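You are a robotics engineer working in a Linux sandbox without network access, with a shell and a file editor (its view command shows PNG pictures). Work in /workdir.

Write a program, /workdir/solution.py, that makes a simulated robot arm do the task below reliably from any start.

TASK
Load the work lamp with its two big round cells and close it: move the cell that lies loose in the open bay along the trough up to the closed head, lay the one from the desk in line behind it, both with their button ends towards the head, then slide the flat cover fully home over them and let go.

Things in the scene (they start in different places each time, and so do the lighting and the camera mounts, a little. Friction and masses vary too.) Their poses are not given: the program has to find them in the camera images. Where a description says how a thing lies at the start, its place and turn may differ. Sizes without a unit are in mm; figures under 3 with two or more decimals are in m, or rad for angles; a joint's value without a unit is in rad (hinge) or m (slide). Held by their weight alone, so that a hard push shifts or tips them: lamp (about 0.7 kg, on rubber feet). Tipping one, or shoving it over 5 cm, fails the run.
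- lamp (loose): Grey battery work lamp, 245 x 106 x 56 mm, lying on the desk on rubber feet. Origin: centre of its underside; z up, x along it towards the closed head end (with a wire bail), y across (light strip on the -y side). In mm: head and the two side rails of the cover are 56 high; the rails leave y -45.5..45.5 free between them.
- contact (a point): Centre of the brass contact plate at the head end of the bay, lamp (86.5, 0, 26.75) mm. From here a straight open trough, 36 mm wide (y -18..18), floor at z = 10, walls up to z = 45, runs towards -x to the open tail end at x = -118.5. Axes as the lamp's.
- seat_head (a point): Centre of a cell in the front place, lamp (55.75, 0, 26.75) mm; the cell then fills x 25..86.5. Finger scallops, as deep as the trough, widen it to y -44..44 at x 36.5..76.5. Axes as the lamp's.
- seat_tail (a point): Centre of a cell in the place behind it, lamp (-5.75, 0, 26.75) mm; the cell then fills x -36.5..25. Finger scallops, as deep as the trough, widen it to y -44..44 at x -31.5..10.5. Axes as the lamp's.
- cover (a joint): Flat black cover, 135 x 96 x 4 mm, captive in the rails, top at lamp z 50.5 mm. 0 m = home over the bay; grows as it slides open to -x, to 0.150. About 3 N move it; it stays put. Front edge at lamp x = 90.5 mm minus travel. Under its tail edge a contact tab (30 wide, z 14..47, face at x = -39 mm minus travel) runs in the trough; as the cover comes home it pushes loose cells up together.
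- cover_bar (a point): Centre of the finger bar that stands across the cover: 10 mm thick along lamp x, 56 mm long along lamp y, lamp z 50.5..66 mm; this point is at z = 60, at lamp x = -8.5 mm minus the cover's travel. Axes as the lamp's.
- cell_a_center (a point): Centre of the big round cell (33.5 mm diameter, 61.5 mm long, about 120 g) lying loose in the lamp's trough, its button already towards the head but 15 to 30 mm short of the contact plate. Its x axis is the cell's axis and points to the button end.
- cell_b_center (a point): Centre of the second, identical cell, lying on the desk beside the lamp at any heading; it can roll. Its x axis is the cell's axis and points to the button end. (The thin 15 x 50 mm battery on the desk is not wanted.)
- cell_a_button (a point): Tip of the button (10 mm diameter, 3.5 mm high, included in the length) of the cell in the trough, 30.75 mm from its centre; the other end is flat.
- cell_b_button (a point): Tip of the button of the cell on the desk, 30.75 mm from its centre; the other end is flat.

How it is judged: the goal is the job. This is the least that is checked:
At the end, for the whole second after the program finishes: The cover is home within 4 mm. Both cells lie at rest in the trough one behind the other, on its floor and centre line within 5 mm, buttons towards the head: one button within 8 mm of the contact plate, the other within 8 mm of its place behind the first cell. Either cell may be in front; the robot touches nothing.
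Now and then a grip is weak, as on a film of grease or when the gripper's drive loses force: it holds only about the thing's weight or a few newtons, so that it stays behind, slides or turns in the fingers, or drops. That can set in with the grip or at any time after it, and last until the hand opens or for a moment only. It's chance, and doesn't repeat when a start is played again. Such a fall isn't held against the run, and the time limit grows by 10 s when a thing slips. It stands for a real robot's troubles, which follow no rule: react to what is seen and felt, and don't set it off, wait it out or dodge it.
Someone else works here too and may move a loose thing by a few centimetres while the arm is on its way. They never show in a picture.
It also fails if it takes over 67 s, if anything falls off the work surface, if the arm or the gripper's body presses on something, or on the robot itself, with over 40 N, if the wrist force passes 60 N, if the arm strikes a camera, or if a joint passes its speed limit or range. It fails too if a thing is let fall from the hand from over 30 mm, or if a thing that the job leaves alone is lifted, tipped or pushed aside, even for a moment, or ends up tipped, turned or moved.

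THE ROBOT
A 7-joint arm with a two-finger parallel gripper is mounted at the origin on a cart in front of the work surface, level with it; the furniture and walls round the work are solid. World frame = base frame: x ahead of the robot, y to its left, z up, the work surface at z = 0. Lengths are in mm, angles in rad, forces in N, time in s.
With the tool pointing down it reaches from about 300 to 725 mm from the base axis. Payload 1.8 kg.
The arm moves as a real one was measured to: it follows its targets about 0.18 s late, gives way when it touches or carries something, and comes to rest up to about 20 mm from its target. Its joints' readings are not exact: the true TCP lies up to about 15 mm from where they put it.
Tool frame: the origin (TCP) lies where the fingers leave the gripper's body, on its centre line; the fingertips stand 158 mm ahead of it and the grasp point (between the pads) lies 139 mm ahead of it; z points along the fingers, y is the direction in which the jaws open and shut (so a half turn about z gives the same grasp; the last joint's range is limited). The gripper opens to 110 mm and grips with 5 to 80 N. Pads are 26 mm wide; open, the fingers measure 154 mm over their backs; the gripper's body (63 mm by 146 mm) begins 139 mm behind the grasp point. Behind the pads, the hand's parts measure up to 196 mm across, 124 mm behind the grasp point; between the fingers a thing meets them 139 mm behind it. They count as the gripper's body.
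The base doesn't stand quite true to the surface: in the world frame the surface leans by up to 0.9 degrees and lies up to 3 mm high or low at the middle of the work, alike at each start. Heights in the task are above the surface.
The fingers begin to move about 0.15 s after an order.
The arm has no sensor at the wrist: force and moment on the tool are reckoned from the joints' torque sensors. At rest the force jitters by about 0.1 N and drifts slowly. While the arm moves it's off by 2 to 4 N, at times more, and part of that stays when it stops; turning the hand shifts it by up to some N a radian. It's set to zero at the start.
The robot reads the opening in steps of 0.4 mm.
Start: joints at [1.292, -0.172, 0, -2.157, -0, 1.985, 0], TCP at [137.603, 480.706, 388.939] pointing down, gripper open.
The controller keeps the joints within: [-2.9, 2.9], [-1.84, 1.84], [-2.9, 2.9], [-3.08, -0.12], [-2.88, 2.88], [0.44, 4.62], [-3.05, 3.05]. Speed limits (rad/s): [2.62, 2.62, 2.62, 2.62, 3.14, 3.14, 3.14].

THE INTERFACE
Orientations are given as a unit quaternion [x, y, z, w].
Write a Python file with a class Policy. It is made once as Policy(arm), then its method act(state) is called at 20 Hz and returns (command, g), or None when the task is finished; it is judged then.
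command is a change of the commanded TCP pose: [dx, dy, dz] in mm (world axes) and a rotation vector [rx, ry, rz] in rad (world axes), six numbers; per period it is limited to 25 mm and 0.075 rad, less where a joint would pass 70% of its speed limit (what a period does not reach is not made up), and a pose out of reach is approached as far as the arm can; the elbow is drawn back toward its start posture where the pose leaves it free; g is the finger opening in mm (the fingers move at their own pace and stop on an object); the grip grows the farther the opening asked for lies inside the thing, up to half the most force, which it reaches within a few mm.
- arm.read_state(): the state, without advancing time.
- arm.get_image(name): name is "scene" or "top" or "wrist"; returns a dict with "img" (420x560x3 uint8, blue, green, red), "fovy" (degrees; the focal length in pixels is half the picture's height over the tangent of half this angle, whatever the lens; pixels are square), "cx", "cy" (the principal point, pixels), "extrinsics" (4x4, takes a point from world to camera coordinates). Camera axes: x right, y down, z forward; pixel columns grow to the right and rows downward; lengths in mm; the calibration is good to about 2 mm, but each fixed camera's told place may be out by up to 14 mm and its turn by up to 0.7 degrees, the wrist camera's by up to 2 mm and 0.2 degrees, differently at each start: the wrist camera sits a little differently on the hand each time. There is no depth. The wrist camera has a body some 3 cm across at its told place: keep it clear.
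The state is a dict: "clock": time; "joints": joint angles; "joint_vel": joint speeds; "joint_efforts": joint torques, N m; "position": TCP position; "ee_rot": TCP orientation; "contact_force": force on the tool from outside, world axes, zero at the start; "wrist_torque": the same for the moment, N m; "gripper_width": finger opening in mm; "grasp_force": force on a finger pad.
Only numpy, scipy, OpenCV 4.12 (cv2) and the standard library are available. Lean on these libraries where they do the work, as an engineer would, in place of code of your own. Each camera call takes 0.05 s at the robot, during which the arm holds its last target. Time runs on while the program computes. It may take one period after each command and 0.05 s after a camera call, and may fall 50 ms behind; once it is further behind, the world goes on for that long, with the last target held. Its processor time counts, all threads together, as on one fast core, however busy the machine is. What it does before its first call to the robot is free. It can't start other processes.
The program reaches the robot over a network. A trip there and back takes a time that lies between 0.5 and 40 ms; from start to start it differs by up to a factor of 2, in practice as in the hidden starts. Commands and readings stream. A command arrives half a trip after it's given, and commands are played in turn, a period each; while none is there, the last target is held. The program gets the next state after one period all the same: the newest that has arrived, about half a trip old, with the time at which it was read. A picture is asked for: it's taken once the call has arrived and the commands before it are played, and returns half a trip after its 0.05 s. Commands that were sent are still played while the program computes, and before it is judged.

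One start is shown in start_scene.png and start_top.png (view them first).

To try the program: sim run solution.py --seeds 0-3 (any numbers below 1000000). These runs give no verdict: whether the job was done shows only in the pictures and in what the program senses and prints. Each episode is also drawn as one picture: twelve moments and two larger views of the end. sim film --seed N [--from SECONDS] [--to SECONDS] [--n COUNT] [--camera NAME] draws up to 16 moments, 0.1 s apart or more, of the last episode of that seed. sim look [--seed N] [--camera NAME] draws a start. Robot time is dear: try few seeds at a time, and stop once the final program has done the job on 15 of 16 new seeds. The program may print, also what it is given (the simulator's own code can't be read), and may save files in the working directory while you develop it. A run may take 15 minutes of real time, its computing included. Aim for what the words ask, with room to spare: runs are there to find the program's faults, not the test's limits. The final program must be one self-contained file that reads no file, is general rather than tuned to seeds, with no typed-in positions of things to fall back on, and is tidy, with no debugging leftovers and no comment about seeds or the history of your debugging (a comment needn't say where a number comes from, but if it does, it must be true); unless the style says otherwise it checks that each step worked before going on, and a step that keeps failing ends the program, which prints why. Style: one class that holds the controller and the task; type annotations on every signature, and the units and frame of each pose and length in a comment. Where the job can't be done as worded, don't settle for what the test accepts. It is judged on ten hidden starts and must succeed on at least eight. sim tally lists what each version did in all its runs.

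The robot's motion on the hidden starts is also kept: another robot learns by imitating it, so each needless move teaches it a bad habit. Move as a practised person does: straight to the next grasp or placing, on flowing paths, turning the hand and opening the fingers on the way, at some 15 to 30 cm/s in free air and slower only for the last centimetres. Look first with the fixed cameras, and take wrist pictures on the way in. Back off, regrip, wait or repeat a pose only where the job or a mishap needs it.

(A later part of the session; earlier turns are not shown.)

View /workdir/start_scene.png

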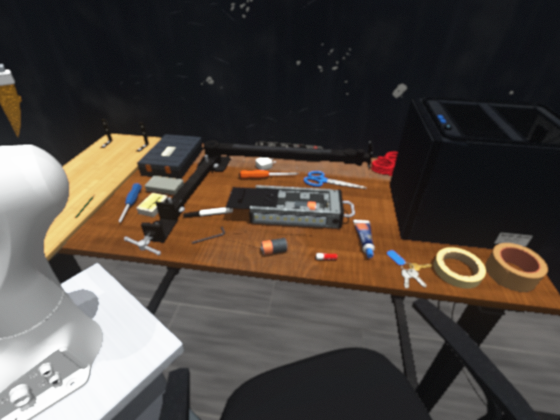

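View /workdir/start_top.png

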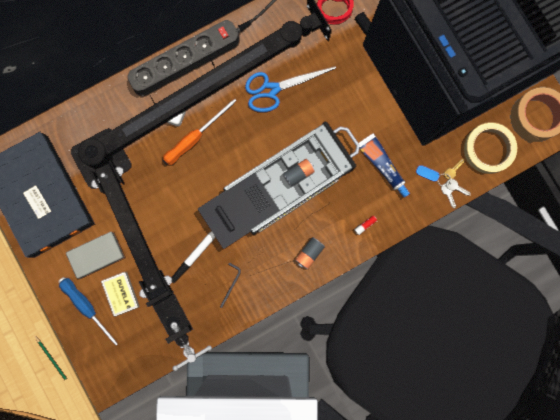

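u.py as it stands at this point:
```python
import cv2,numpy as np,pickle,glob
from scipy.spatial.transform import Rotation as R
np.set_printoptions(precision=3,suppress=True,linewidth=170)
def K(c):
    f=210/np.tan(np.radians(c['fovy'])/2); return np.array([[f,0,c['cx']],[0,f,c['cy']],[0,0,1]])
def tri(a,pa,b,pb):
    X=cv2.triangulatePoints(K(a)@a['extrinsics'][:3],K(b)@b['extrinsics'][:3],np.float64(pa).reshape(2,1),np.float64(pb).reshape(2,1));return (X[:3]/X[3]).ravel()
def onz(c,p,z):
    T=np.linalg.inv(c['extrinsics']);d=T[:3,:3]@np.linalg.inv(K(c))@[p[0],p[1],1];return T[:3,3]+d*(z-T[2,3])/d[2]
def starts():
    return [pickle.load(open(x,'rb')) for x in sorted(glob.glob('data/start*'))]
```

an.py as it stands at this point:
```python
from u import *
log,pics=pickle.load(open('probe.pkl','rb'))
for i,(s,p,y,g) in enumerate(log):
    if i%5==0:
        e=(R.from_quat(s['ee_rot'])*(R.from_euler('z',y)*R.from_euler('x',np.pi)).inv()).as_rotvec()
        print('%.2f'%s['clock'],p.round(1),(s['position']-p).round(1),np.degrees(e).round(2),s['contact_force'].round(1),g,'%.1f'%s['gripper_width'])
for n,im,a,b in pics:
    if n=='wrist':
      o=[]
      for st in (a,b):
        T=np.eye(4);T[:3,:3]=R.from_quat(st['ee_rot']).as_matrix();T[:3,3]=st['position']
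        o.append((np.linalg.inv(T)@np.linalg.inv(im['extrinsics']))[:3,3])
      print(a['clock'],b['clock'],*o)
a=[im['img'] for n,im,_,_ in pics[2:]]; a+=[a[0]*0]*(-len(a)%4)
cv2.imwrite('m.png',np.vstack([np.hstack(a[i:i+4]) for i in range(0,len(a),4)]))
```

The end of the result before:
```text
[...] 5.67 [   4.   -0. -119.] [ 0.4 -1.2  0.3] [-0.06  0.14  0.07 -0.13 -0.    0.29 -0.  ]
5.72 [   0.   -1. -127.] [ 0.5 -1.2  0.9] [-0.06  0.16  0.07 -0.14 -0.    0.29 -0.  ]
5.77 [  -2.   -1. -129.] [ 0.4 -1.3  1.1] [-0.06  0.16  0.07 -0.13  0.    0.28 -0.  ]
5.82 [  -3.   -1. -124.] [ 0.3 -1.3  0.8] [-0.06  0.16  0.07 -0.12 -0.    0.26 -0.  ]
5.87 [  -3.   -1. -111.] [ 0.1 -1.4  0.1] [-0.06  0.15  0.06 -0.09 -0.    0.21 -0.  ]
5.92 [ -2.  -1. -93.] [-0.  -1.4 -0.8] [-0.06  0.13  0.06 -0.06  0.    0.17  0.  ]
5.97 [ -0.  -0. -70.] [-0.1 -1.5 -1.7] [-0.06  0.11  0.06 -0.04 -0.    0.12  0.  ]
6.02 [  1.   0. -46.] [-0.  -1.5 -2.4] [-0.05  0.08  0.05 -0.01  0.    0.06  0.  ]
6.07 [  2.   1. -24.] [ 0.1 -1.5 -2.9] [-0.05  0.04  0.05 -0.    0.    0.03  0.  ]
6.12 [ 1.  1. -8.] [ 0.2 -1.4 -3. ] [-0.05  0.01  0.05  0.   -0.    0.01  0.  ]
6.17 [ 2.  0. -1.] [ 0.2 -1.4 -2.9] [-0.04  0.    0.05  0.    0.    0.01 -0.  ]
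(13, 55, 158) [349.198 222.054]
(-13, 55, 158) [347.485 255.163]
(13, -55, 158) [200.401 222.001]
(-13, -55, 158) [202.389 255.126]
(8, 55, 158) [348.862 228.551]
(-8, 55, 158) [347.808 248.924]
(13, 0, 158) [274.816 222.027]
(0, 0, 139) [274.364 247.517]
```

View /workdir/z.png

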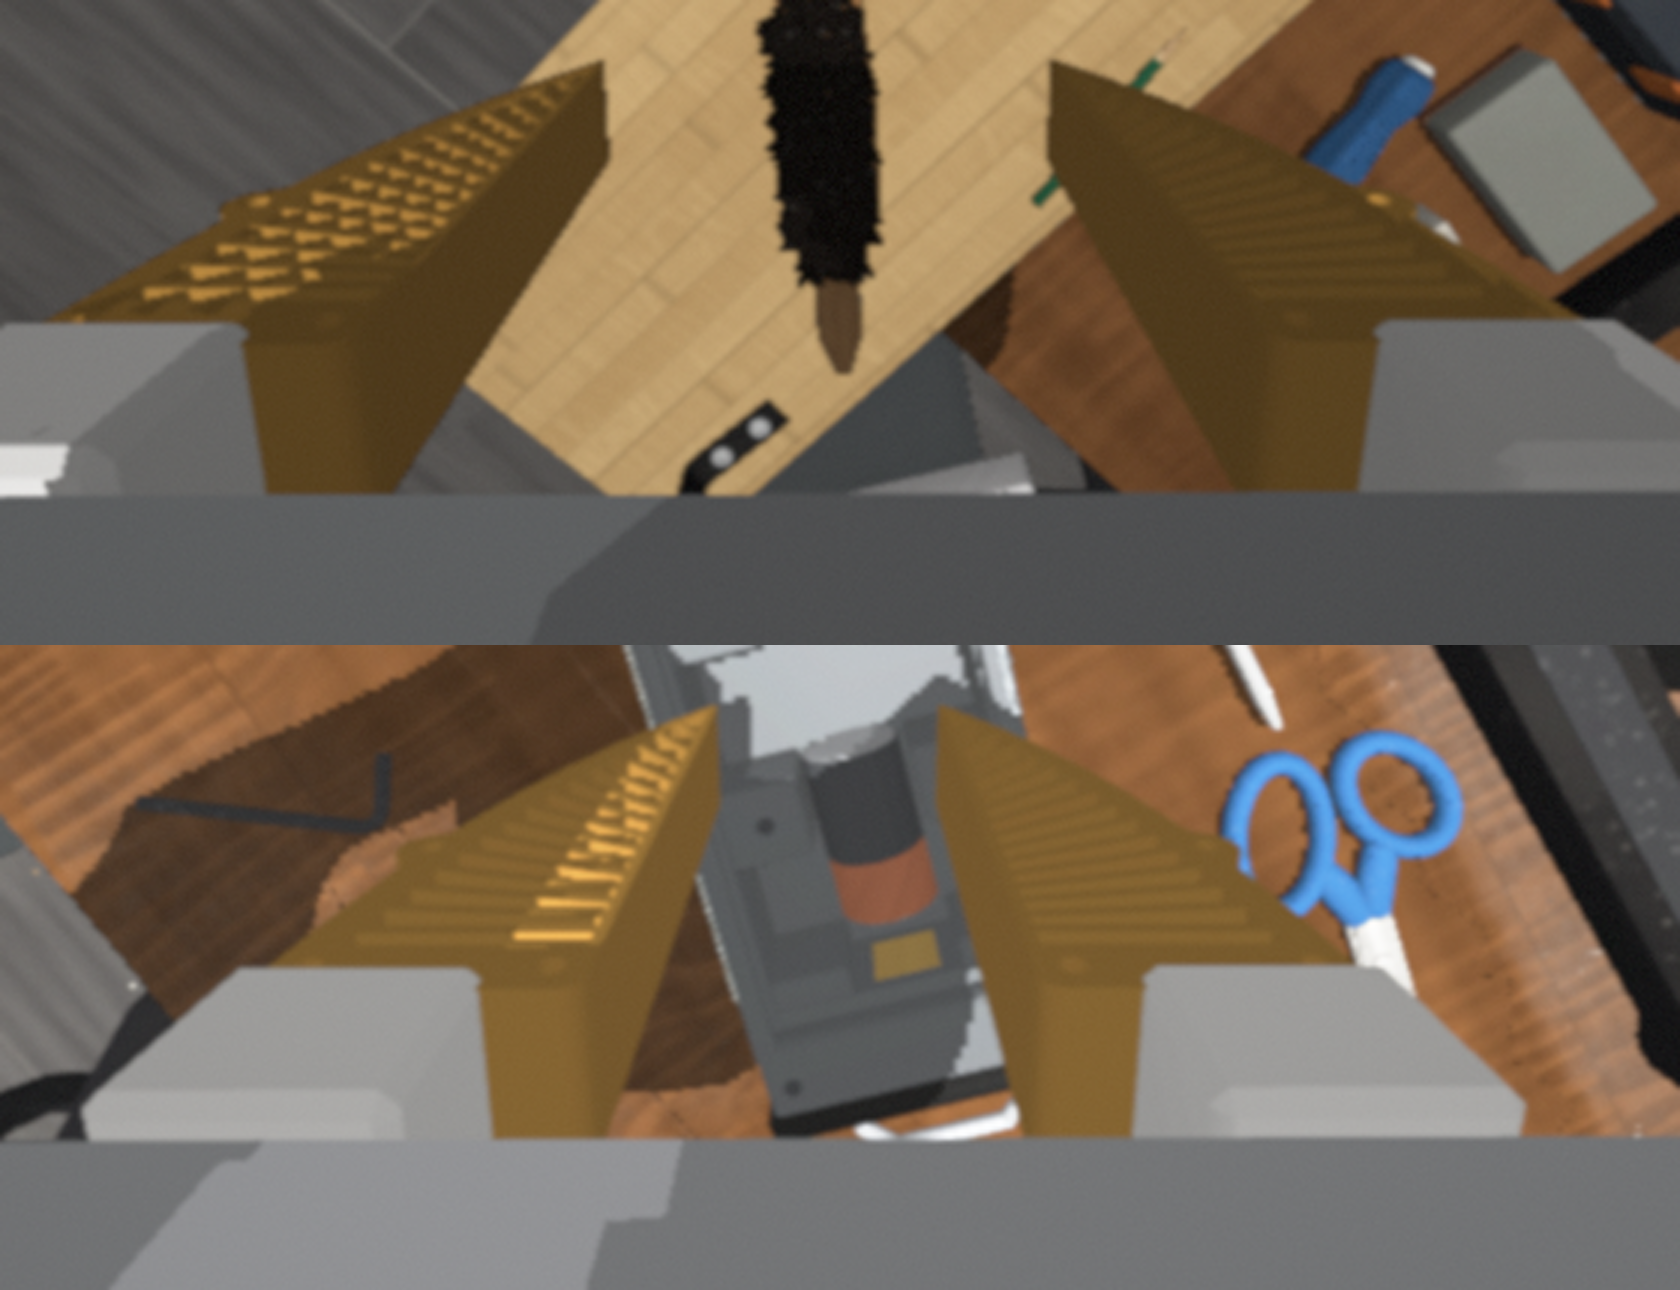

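```bash
cd /workdir; python3 -c "
from u import *
log,pics=pickle.load(open('probe0.pkl','rb'))
w=pics[1][1];st=pics[1][2];T=np.eye(4);T[:3,:3]=R.from_quat(st['ee_rot']).as_matrix();T[:3,3]=st['position']
M=np.linalg.inv(w['extrinsics']@T)
for p in [(603,60),(540,80),(480,105),(400,142),(300,182),(222,205),(55,315),(245,340),(395,492),(608,160)]:
    d=M[:3,:3]@np.linalg.inv(K(w))@[p[0]/3-.8,205+p[1]/3-2.8,1]
    x=13 if p[0] not in (395,608) else -13
    print(p,M[:3,3]+d*(x-M[0,3])/d[0])
S=starts();o=[]
ims=[d['top']['img'][80:300,130:410] for d in S]+[cv2.resize(pics[i][1]['img'],(280,220)) for i in (4,8,11,13,15,17)]
for im in ims:
    f=cv2.GaussianBlur(im.astype(np.float32),(0,0),.7)+8;b,g,r=cv2.split(f)
    c=np.log(r*b/g/g);w=np.log(r/b)
    o.append(np.hstack([np.clip(128+c*500,0,255),np.clip(60+w*200,0,255)]).astype(np.uint8))
cv2.imwrite('m.png',np.vstack([np.hstack(o[i:i+3]) for i in range(0,18,3)]))
"
```

View /workdir/m.png

```text
(603, 60) [ 13.    -55.006 157.442]
(540, 80) [ 13.    -64.927 140.163]
(480, 105) [ 13.    -71.531 121.871]
(400, 142) [ 13.    -77.851  99.861]
(300, 182) [ 13.    -85.496  80.996]
(222, 205) [ 13.    -92.374  71.879]
(55, 315) [ 13.    -91.575  39.779]
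(245, 340) [ 13.    -65.052  34.347]
(395, 492) [-13.    -53.646  40.985]
(608, 160) [-13.    -55.186 157.162]
```

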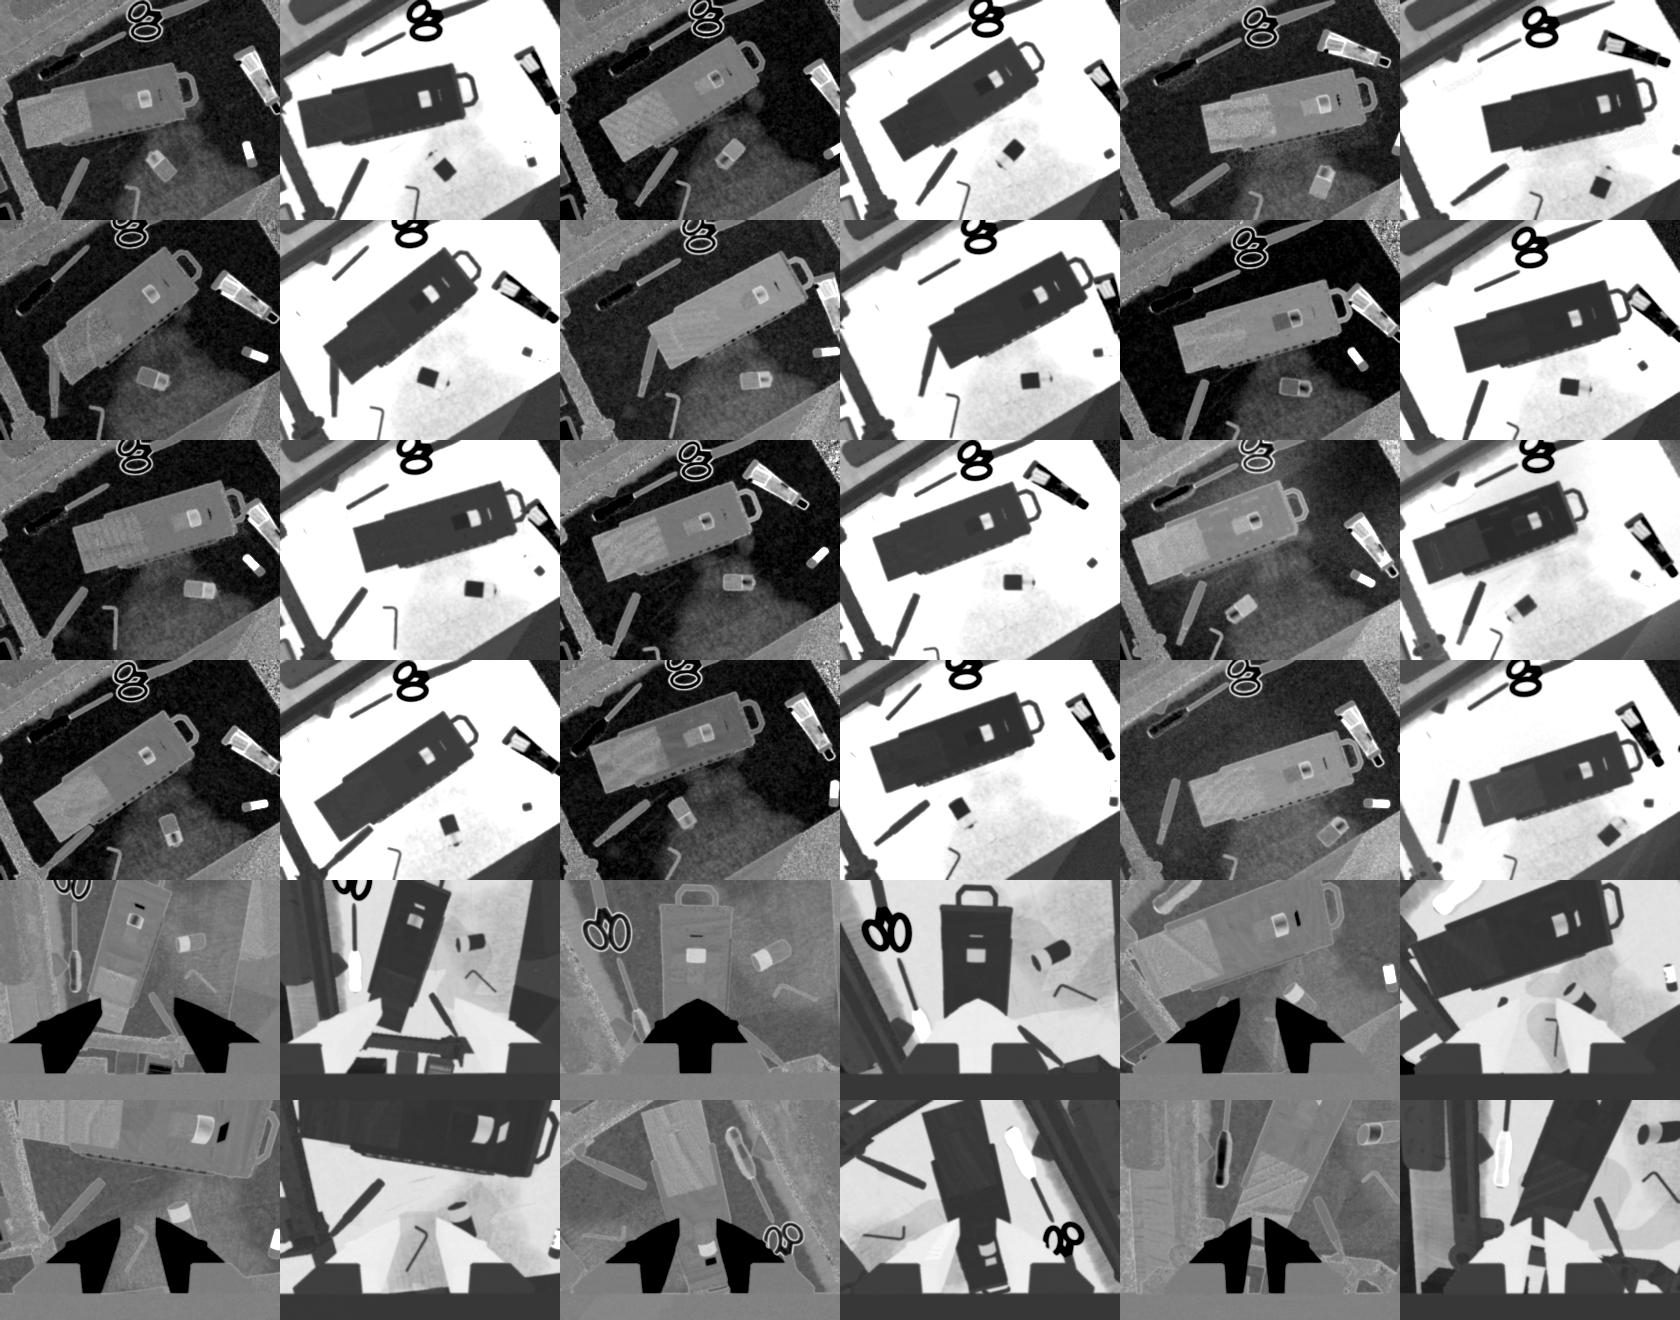

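```bash
cd /workdir; cat > part1.py <<'E'
"""Load the work lamp with its two cells and slide its cover home.

Lengths are in mm, angles in rad, forces in N and times in s throughout.

Frames
  world  the robot's base frame, as the joint readings give it
  tool   origin at the TCP, z along the fingers, y along the jaws' travel
  lamp   origin at the centre of its underside, x towards the head, z up
  cell   origin at its centre, x towards the button

A *pose* of a thing is [x, y, z, yaw, pitch, roll] in the world frame; the lamp's pose has the
cover's travel as a seventh number. A *station* of the hand is [x, y, z, yaw] in the world frame:
the point midway between the fingertips and the heading of tool x, the fingers pointing down.
"""
from collections import deque
from typing import Any, Callable, Generator, Iterable, Optional

import cv2
import numpy as np
from scipy.optimize import least_squares
from scipy.spatial.transform import Rotation

cv2.setNumThreads(1)

Array = np.ndarray
View = dict[str, Array]                      # a calibrated picture, see make_view
Steps = Generator[None, None, Any]           # work that yields once per control period
Leg = tuple[Callable[[], Array], float]      # a station (world, read afresh each period), mm/s

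# The cells (mm, cell frame).
CELL_RADIUS = 16.75
CELL_FLAT_X = -30.75                         # the flat end
CELL_BAND_X = 5.5                            # where the dark body meets the copper band
CELL_SHOULDER_X = 27.25                      # the end of the band, under the button

# The lamp (mm, lamp frame).
AXIS_Z = 26.75                               # axis of a cell that lies in the trough
WALL_Z = 45.0
COVER_Z = 50.5
RAIL_Z = 56.0
BAR_Z = 66.0
SEAT_HEAD_X = 55.75                          # centre of a cell in the front place
TAIL_SCALLOP_X = -10.5                       # middle of the rear finger scallops
COVER_FRONT_X = 90.5                         # with the cover home
COVER_LENGTH = 135.0
BAR_BACK_X = -13.5                           # rear face of the finger bar, with the cover home
FULL_TRAVEL = 150.0
TAIL_X = -118.3
BUMPER_X = (117.3, 126.0)                    # the black bumper round the head

# The hand (mm, tool frame).
TIP_Z = 158.0
PAD_HALF_WIDTH = 13.0
FINGER_PROFILE = ((158.0, 3.0), (140.0, 11.0), (100.0, 24.0), (72.0, 39.0), (35.0, 42.0))  # z, thickness

# Weights of blue, green and red in the signals in which edges are sought.
BRIGHT = np.array([1.0, 1.0, 1.0]) / 3
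WARM = np.array([-1.0, 0.0, 1.0])            # wood and copper against anything grey, lit or not
COPPER = np.array([1.0, -2.0, 1.0]) * 1.5    # copper against wood, grey and the fingers
NOT_BODY = np.array([-0.6, 0.0, 1.0]) * 1.5  # anything round a cell against its dark body


# ---------------------------------------------------------------- geometry

def wrap(angle: float) -> float:
    """The same angle within -pi..pi."""
    return (angle + np.pi) % (2 * np.pi) - np.pi


def axes(pose: Array) -> Array:
    """The axes of a pose as columns, in the world frame."""
    return Rotation.from_euler("ZYX", pose[3:6]).as_matrix()


def to_world(pose: Array, points: Any) -> Array:
    """Points (mm) from the frame of a pose to the world frame."""
    return np.asarray(points, float) @ axes(pose).T + pose[:3]


def to_local(pose: Array, points: Any) -> Array:
    """Points (mm) from the world frame to the frame of a pose."""
    return (np.asarray(points, float) - pose[:3]) @ axes(pose)


# ---------------------------------------------------------------- pictures

def make_view(shot: dict[str, Any]) -> View:
    """A picture with its projection (world mm to pixels), its eye (world mm) and a free-sight mask."""
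    height, width = shot["img"].shape[:2]
    focal = height / 2 / np.tan(np.radians(shot["fovy"]) / 2)
    lens = np.array([[focal, 0, shot["cx"]], [0, focal, shot["cy"]], [0, 0, 1]])
    extrinsics = np.asarray(shot["extrinsics"], float)
    free = np.zeros((height, width), np.uint8)
    free[3:-3, 3:-3] = 1
    return {"img": shot["img"].astype(np.float32), "matrix": lens @ extrinsics[:3],
            "camera": np.linalg.inv(extrinsics), "free": free}


def project(view: View, points: Array) -> Array:
    """Pixels at which world points (mm) show."""
    image = points @ view["matrix"][:, :3].T + view["matrix"][:, 3]
    return image[..., :2] / image[..., 2:]


def hidden(view: View, solids: Iterable[Array]) -> View:
    """The view with the pixels behind convex solids (corner points, world mm) masked out."""
    free = view["free"].copy()
    for corners in solids:
        outline = cv2.convexHull(np.round(project(view, corners)).astype(np.int32))
        cv2.fillConvexPoly(free, outline, 0)
    return {**view, "free": free}


def hand_solids(opening: float) -> list[Array]:
    """Convex solids (tool frame, mm) round the fingers, their carriages and the gripper's body."""
    reach = PAD_HALF_WIDTH + 2.5
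    solids = [np.array([(x, y, z) for x in (-40, 33) for y in (-75, 75) for z in (-10, 2)], float)]
    for side in (-1, 1):
        inner = opening / 2 - 2.0
        solids.append(np.array([(x, side * y, z) for x in (-reach, reach) for z, thick in FINGER_PROFILE
                                for y in (inner, inner + 4.0 + thick)]))
        solids.append(np.array([(x, side * y, z) for x in (-22, 22) for z in (0, 40)
                                for y in (inner, inner + 52.0)]))
    return solids


def cell_solid(cell: Array) -> Array:
    """Points (world mm) whose hull holds a cell with a little to spare."""
    turn = np.linspace(0, 2 * np.pi, 12, endpoint=False)
    rim = (CELL_RADIUS + 2.5) * np.c_[np.cos(turn), np.sin(turn)]
    return to_world(cell, [(x, y, z) for x in (CELL_FLAT_X - 2, -CELL_FLAT_X) for y, z in rim])


def plan_view(view: View, centre: Array, yaw: float, half: Array, scale: float) -> tuple[Array, Array]:
    """The level plane through centre (world mm) seen from above, columns along yaw.

    half is the half size in pixels (columns, rows) and scale is in mm per pixel.
    Returns the colours and the free-sight mask.
    """
    along, across = scale * np.array([[np.cos(yaw), np.sin(yaw), 0], [-np.sin(yaw), np.cos(yaw), 0]])
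    corner = centre - half[0] * along - half[1] * across
    warp = view["matrix"] @ np.c_[np.r_[along, 0], np.r_[across, 0], np.r_[corner, 1]]
    size = (2 * int(half[0]) + 1, 2 * int(half[1]) + 1)
    colours = cv2.warpPerspective(view["img"], warp, size, flags=cv2.INTER_LINEAR | cv2.WARP_INVERSE_MAP)
    free = cv2.warpPerspective(view["free"], warp, size, flags=cv2.INTER_NEAREST | cv2.WARP_INVERSE_MAP)
    return colours, free.astype(np.float32)


def tones(colours: Array) -> tuple[Array, Array, Array]:
    """Log brightness, and warmth and copperiness as log ratios that shadows hardly change."""
    blue, green, red = cv2.split(cv2.log(colours + 8.0))
    return green, red - blue, red + blue - 2 * green


def shifted(centre: Array, yaw: float, offset: Array) -> Array:
    """A level pose at an offset (mm, along and across yaw) from centre (world mm)."""
    pose = np.r_[centre, yaw, 0.0, 0.0]
    pose[:3] = to_world(pose, [*offset, 0.0])
    return pose


# ---------------------------------------------------------------- fitting a model's edges

def edge(start: Any, end: Any, rising: Any, signal: Array, slides: float = 0.0) -> Array:
    """Samples of a straight edge (mm, the thing's frame) across which signal grows towards rising.

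    A row holds a point, the edge's direction, rising, the signal's weights, and 1 if the point
    slides with the cover.
    """
    start, end = np.array(start, float), np.array(end, float)
    length = np.linalg.norm(end - start)
    points = np.linspace(start, end, max(2, round(length / 5.0)))
    return np.c_[points, np.tile(np.r_[(end - start) / length, rising, signal, slides], (len(points), 1))]


def placed(edges: Array, pose: Array) -> Array:
    """The edges' points in the world frame (mm)."""
    points = edges[:, :3].copy()
    points[:, 0] -= edges[:, 12] * pose[6:].sum()
    return to_world(pose, points)


def find_edges(view: View, edges: Array, pose: Array, reach: int) -> tuple[Array, Array, Array, Array]:
    """Seek each edge sample in the picture, up to reach pixels to either side.

    Returns the pixels found, the normals searched along, and which samples are in sight and found.
    """
    points, turn = placed(edges, pose), axes(pose)
    pixels = project(view, points)
    tangent = project(view, points + edges[:, 3:6] @ turn.T) - pixels
    tangent /= np.linalg.norm(tangent, axis=1, keepdims=True) + 1e-9
    normal = tangent[:, ::-1] * [1, -1]
    rising = project(view, points + edges[:, 6:9] @ turn.T) - pixels
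    normal *= np.where((normal * rising).sum(1, keepdims=True) < 0, -1, 1)

    steps = np.arange(-reach - 2, reach + 3)
    line = (pixels[:, None] + steps[:, None] * normal[:, None]).astype(np.float32)
    colours = np.mean([cv2.remap(view["img"], line + (k * tangent[:, None]).astype(np.float32), None,
                                 cv2.INTER_LINEAR) for k in (-1.5, 0, 1.5)], axis=0)
    free = cv2.remap(view["free"], line, None, cv2.INTER_NEAREST) > 0
    signal = np.einsum("nsc,nc->ns", colours, edges[:, 9:12])
    slope = signal[:, 2:] - signal[:, :-2]
    before, here, after = slope[:, :-2], slope[:, 1:-1], slope[:, 2:]
    contrast = here / (colours.mean(2)[:, 2:-2] + 20.0)
    peak = (here >= before) & (here > after) & (contrast > 0.07) & free[:, 1:-3] & free[:, 3:-1]
    merit = peak * np.minimum(contrast, 0.35) * np.exp(-0.7 * (steps[2:-2] / reach) ** 2)
    best = np.arange(len(edges)), merit.argmax(1)
    curvature = np.minimum(before[best] - 2 * here[best] + after[best], -1e-6)
    offset = best[1] - reach + np.clip(0.5 * (before[best] - after[best]) / curvature, -0.5, 0.5)
    in_sight = free[:, reach + 1] & free[:, reach + 3]
    return pixels + offset[:, None] * normal, normal, in_sight, in_sight & peak[best]


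def fit_edges(view: View, model: Callable[[Array, Array], Array], guess: Array, spread: Array,
              reaches: tuple[int, ...]) -> tuple[Array, Array, Array]:
    """Fit a pose so that the model's edges lie on the picture's.

    model gives the edges for a pose and an eye (world mm); spread is how far each number of the
    guess may be out. Returns the pose, the edge samples in sight, and which of those it explains.
    """
    pose = guess
    for reach in reaches:
        edges = model(pose, view["camera"][:3, 3])
        pixels, normal, in_sight, found = find_edges(view, edges, pose, reach)

        def misses(trial: Array) -> Array:
            return ((project(view, placed(edges, trial)) - pixels) * normal).sum(1)

        def residuals(step: Array) -> Array:
            miss = misses(guess + step * spread)[found]
            soft = 0.15 * reach + 0.2                              # pixels; larger misses count less
            return np.r_[np.sign(miss) * soft * np.sqrt(np.log1p((miss / soft) ** 2)) / 0.8, step]

        pose = guess + spread * least_squares(residuals, (pose - guess) / spread, max_nfev=6,
                                              diff_step=None, xtol=1e-2, ftol=1e-2).x
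    return pose, edges[in_sight], (found & (np.abs(misses(pose)) < 1.0))[in_sight]


# ---------------------------------------------------------------- the lamp

def lamp_edges(lamp: Array, eye: Array) -> Array:
    """The lamp's edges (lamp frame) that show well from an eye (world mm)."""
    eye_x, eye_y, _ = to_local(lamp, eye)
    travel = lamp[6]
    back = COVER_FRONT_X - COVER_LENGTH
    front_z = COVER_Z - 4.0 * (eye_x > COVER_FRONT_X - travel)     # a face in sight is black too
    back_z = COVER_Z - 4.0 * (eye_x < back - travel)
    over_desk = back - travel < TAIL_X - 12.0
    parts = [edge((BUMPER_X[0], -48, RAIL_Z), (BUMPER_X[0], 48, RAIL_Z), (-1, 0, 0), BRIGHT),
             edge((back, -42, back_z), (back, 42, back_z), (-1, 0, 0), WARM if over_desk else BRIGHT, 1),
             edge((COVER_FRONT_X, -40, front_z), (COVER_FRONT_X, 40, front_z), (1, 0, 0), BRIGHT, 1)]
    for side in (-1, 1):
        out, beside = (0, side, 0), side * eye_y > 53.0
        first, last = max(back - travel, TAIL_X) + 4.0, COVER_FRONT_X - travel - 4.0
        parts.append(edge((first, side * 45.5, RAIL_Z), (last, side * 45.5, RAIL_Z), out, BRIGHT))
        if over_desk:
            y, z = side * 48.0, COVER_Z - 4.0 * beside
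            parts.append(edge((back - travel + 4, y, z), (TAIL_X - 6, y, z), out, WARM))
            parts.append(edge((TAIL_X, side * 49.5, RAIL_Z), (TAIL_X, side * 51, RAIL_Z), (-1, 0, 0), WARM))
        if eye_x < BUMPER_X[1]:
            parts.append(edge((BUMPER_X[1], side * 32, RAIL_Z), (BUMPER_X[1], side * 48, RAIL_Z), (1, 0, 0), WARM))
        if not beside:
            y = side * 53.0
            first = -114.0 if side > 0 else 90.0                   # the light strip takes the rest of -y
            parts.append(edge((first, y, RAIL_Z - 1), (114, y, RAIL_Z - 1), out, WARM))
            if side < 0:
                parts.append(edge((-104, -57.5, 41), (80, -57.5, 41), out, WARM))
    return np.vstack(parts)


def search_lamp(view: View, centre: Array, yaws: Iterable[float], reach: float, travel: float) -> Array:
    """The lamp's rough pose within reach (mm) of centre (world mm): a grey slab with a black cover."""
    scale = 4.0                                                    # mm per pixel
    x, y = np.meshgrid(np.arange(-54, 55) * scale, np.arange(-18, 19) * scale)
    cover = (np.abs(x + travel - COVER_FRONT_X + COVER_LENGTH / 2) < COVER_LENGTH / 2) & (np.abs(y) < 46)
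    slab = cover | ((x > TAIL_X) & (x < BUMPER_X[1]) & (np.abs(y) < 54))
    bay = slab & ~cover & (x < BUMPER_X[0])
    inner, outer = (f(slab.astype(np.uint8), np.ones((9, 9), np.uint8)) for f in (cv2.erode, cv2.dilate))
    outline = (2.0 * slab - outer - 0.8 * inner).astype(np.float32)
    shading = (0.25 * (bay * 1.0 - cover)).astype(np.float32)
    margin = round(reach / scale)
    best_score, best = -np.inf, None
    for yaw in yaws:
        colours, free = plan_view(view, centre + [0, 0, COVER_Z], yaw, np.array([54, 18]) + margin, scale)
        bright, warm, _ = tones(colours)
        grey = np.clip((0.35 - np.abs(warm)) / 0.15, -1, 1) * free
        light = np.clip((bright - np.log(85.0)) / 0.4, -1, 1).astype(np.float32) * free
        scores = cv2.matchTemplate(grey, outline, cv2.TM_CCORR) + cv2.matchTemplate(light, shading, cv2.TM_CCORR)
        _, score, _, where = cv2.minMaxLoc(scores)
        if score > best_score:
            best_score, best = score, shifted(centre, yaw, (np.array(where) - margin) * scale)
    return np.r_[best, travel]


def fit_lamp(view: View, guess: Array, spread: Array, reaches: tuple[int, ...]) -> tuple[Array, float]:
    """The lamp's pose near a guess, and its support (0..1) by edges both along and across it."""
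    lamp, edges, explained = fit_edges(view, lamp_edges, guess, spread, reaches)
    along = np.abs(edges[:, 3]) > 0.5
    return lamp, min(explained[along].sum() / max(along.sum(), 25), explained[~along].sum() / max((~along).sum(), 15))


# ---------------------------------------------------------------- the cells

def cell_edges(cell: Array, eye: Array) -> Array:
    """A cell's outline and the rims of its copper band (cell frame), seen from an eye (world mm)."""
    eye_x, eye_y, eye_z = to_local(cell, eye)
    facing = np.arctan2(eye_z, eye_y)
    graze = np.arccos(min(1.0, CELL_RADIUS / np.hypot(eye_y, eye_z)))
    rows = []
    for angle in (facing - graze, facing + graze):
        out = np.array([0, np.cos(angle), np.sin(angle)])
        for x in np.linspace(CELL_FLAT_X + 3, CELL_BAND_X - 3, 8):
            rows.append([x, *CELL_RADIUS * out[1:], 1, 0, 0, *out, *NOT_BODY, 0])
        for x in np.linspace(CELL_BAND_X + 3, CELL_SHOULDER_X - 3, 6):
            rows.append([x, *CELL_RADIUS * out[1:], 1, 0, 0, *-out, *COPPER, 0])
    for angle in facing + np.linspace(-0.9, 0.9, 7):
        y, z = np.cos(angle), np.sin(angle)
        rim = [CELL_RADIUS * y, CELL_RADIUS * z, 0, -z, y]
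        rows.append([CELL_BAND_X, *rim, 1, 0, 0, *WARM, 0])
        rows.append([CELL_SHOULDER_X, *rim, -1, 0, 0, *(WARM if eye_x > CELL_SHOULDER_X + 25 else COPPER), 0])
        rows.append([CELL_FLAT_X, *rim, -1, 0, 0, *(BRIGHT if eye_x < CELL_FLAT_X - 25 else NOT_BODY), 0])
    return np.array(rows)


def search_cell(view: View, centre: Array, yaws: Iterable[float], reach: float) -> list[Array]:
    """Rough poses of cells within reach (mm) of centre (world mm), the likeliest first.

    A cell shows as a copper patch and a grey one in line, each unlike what flanks it.
    """
    scale, border = 3.0, 14                                        # mm per pixel, pixels
    margin = round(reach / scale)
    found = []
    for yaw in yaws:
        colours, free = plan_view(view, centre + [0, 0, 6.0], yaw, np.full(2, margin + border), scale)
        layers = cv2.merge([*(tone * free for tone in tones(colours)), free])
        patches, strips = cv2.blur(layers, (5, 7)), cv2.blur(layers, (5, 1))

        def mean(blurred: Array, x: int, y: int) -> Array:
            """Mean tones and the share in sight, x and y pixels from each place tried."""
            part = blurred[border + y:border + y + 2 * margin + 1, border + x:border + x + 2 * margin + 1]
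            return np.stack([*np.moveaxis(part[..., :3] / (part[..., 3:] + 1e-3), -1, 0), part[..., 3]])

        band, neck, body = mean(patches, 5, 0), mean(patches, -2, 0), mean(patches, -6, 0)
        tint = np.maximum(np.abs(body[1]), np.abs(neck[1]))
        score = np.clip(band[1] - tint, 0, 0.6) * np.clip(2 - tint / 0.18, 0, 1) * band[3] * neck[3]
        for y in (-8, 8):
            flank = mean(strips, 5, y)
            unlike = np.maximum(band[1] - flank[1], 3 * (band[2] - flank[2]))
            score *= np.where(flank[3] < 0.5, 0.7, np.clip(unlike / 0.4, 0, 1))
            flank = mean(strips, -5, y)
            unlike = np.maximum(flank[1] - body[1], np.abs(flank[0] - body[0]))
            score *= np.where(flank[3] < 0.5, 0.7, np.clip(unlike / 0.5, 0.3, 1))
        _, best, _, where = cv2.minMaxLoc(cv2.blur(score, (3, 3)))
        if best > 0.04:
            found.append((best, shifted(centre, yaw, (np.array(where) - margin) * scale)))
    return [pose for _, pose in sorted(found, key=lambda item: -item[0])]


def fit_cell(view: View, guess: Array, spread: Array, reaches: tuple[int, ...]) -> tuple[Array, float]:
    """A cell's pose near a guess, and the share (0..1) of its edges that the picture bears out."""
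    cell, _, explained = fit_edges(view, cell_edges, guess, spread, reaches)
    return cell, explained.sum() / max(len(explained), 24)
E
cat > t1.py <<'E'
from u import *
import time
from part1 import *
def draw(view,items,k=3,crop=None):
    im=cv2.resize(view['img'].astype(np.uint8),None,fx=k,fy=k,interpolation=cv2.INTER_CUBIC)
    m=cv2.resize(view['free'],None,fx=k,fy=k,interpolation=cv2.INTER_NEAREST)==0; im[m]=im[m]//2
    for model,pose in items:
        e=model(pose,view['camera'][:3,3]);px,n,v,f=find_edges(view,e,pose,3);p=project(view,placed(e,pose))
        for a,b,vv,ff in zip(p,px,v,f):
            if vv: cv2.circle(im,tuple(np.round((a+.5)*k-.5).astype(int).tolist()),2,(0,255,0) if ff and np.linalg.norm(a-b)<1 else (0,0,255),-1)
    return im
if __name__=='__main__':
  o=[]
  for d in starts():
    v=make_view(d['top']);t=time.process_time()
    l0=search_lamp(v,np.array([520.,0,0]),np.arange(0,6.28,.105),260,145);t1=time.process_time()
    l,q=fit_lamp(v,l0,np.array([8,8,1,.1,.003,.003,8]),(5,3,2));t2=time.process_time()
    slab=to_world(l,[(x,y,z) for x in (-118,126) for y in (-53,53) for z in (0,56)])
    c=search_cell(hidden(v,[slab]),l[:3]+[0,0,16.75],np.arange(0,6.28,.26),300);t3=time.process_time()
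    b,qb=fit_cell(v,c[0],np.array([6,6,1,.3,.01,.01]),(3,2));t4=time.process_time()
    ca=search_cell(v,to_world(l,[33,0,26.75]),[l[3]],25)
    a,qa=fit_cell(v,ca[0],np.array([6,6,1,.3,.01,.01]),(3,2))
    print(l[[0,1,2,6]].round(1),np.degrees(l[3]).round(1),(l-l0)[[0,1,3]],'%.2f'%q,'B',to_local(l,b[:3]).round(1),np.degrees(wrap(b[3]-l[3])).round(),'%.2f'%qb,len(c),'A',to_local(l,a[:3]).round(1),'%.2f'%qa,np.diff([t,t1,t2,t3,t4]))
    o.append(draw(v,[(lamp_edges,l),(cell_edges,b),(cell_edges,a)],2.5)[250:750,330:980])
  cv2.imwrite('m.png',np.vstack([np.hstack(o[i:i+3]) for i in range(0,12,3)]))
E
OPENBLAS_NUM_THREADS=1 python3 t1.py
```

View /workdir/m.png

```text
[603.9  12.    0.4 145.4] 282.7 [ 0.198  1.229 -0.002] 0.97 B [  58.5 -136.7   16.8] 119.0 0.92 25 A [41.  -0.7 26.7] 0.84 [0.134 0.011 0.181 0.005]
[623.  -10.1   0.2 144.3] 302.5 [1.5   3.857 0.03 ] 0.95 B [136.  151.2  16.7] -39.0 0.27 25 A [40.3 -0.4 26.8] 0.73 [0.133 0.011 0.164 0.006]
[ 581.3 -114.9   -0.1  136.4] 283.5 [1.797 2.828 0.014] 1.00 B [-15.3 219.4  16.8] -18.0 0.27 25 A [41.4  0.3 26.8] 0.78 [0.093 0.009 0.154 0.005]
[591.5 -24.9  -0.1 138.3] 307.2 [1.168 2.382 0.006] 0.95 B [ -50.7 -137.    16.8] -55.0 0.92 25 A [33.6 -0.3 26.7] 0.71 [0.13  0.012 0.168 0.005]
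[ 619.1 -132.8    0.5  137.6] 298.1 [1.256 2.725 0.057] 0.89 B [ 23.3 203.1  16.7] -32.0 0.22 25 A [32.7 -1.  26.8] 0.78 [0.11  0.009 0.149 0.006]
[597.2 -76.9  -0.6 140.1] 284.1 [2.304 0.43  0.024] 1.00 B [ 19.  198.8  16.8] -20.0 0.29 25 A [33.1 -0.1 26.8] 0.84 [0.108 0.009 0.145 0.005]
[ 630.3 -104.7    0.5  143.7] 285.0 [4.012 2.432 0.04 ] 0.94 B [  24.5 -144.7   16.7] -22.0 0.94 25 A [37.5 -0.4 26.7] 0.86 [0.083 0.009 0.142 0.006]
[622.1 -19.3  -0.4 134.7] 289.5 [2.009 1.589 0.013] 1.00 B [235.5 223.5  16.7] -21.0 0.33 25 A [33.   0.3 26.7] 0.76 [0.096 0.011 0.15  0.006]
[606.5   2.8   0.1 147.6] 292.8 [ 0.5   -1.723 -0.035] 1.00 B [128.7 165.2  16.7] -29.0 0.24 25 A [36.5 -0.  26.8] 0.76 [0.094 0.012 0.165 0.007]
[587.5 -36.9   0.4 146.7] 302.9 [ 3.777 -0.335  0.037] 0.84 B [136.3 175.3  16.8] -36.0 0.27 25 A [32.3 -0.8 26.8] 0.82 [0.097 0.009 0.149 0.005]
[626.3 -42.3   0.3 135.4] 289.6 [2.343 2.673 0.014] 0.99 B [ -53.8 -135.2   16.7] -78.0 1.00 25 A [29.7 -0.2 26.8] 0.80 [0.09  0.01  0.137 0.004]
[ 556.6 -114.1    0.4  141.8] 286.4 [ 1.769  0.821 -0.042] 0.98 B [  1.8 259.6  16.7] -21.0 0.27 25 A [29.4 -0.9 26.7] 0.76 [0.085 0.01  0.142 0.005]
```

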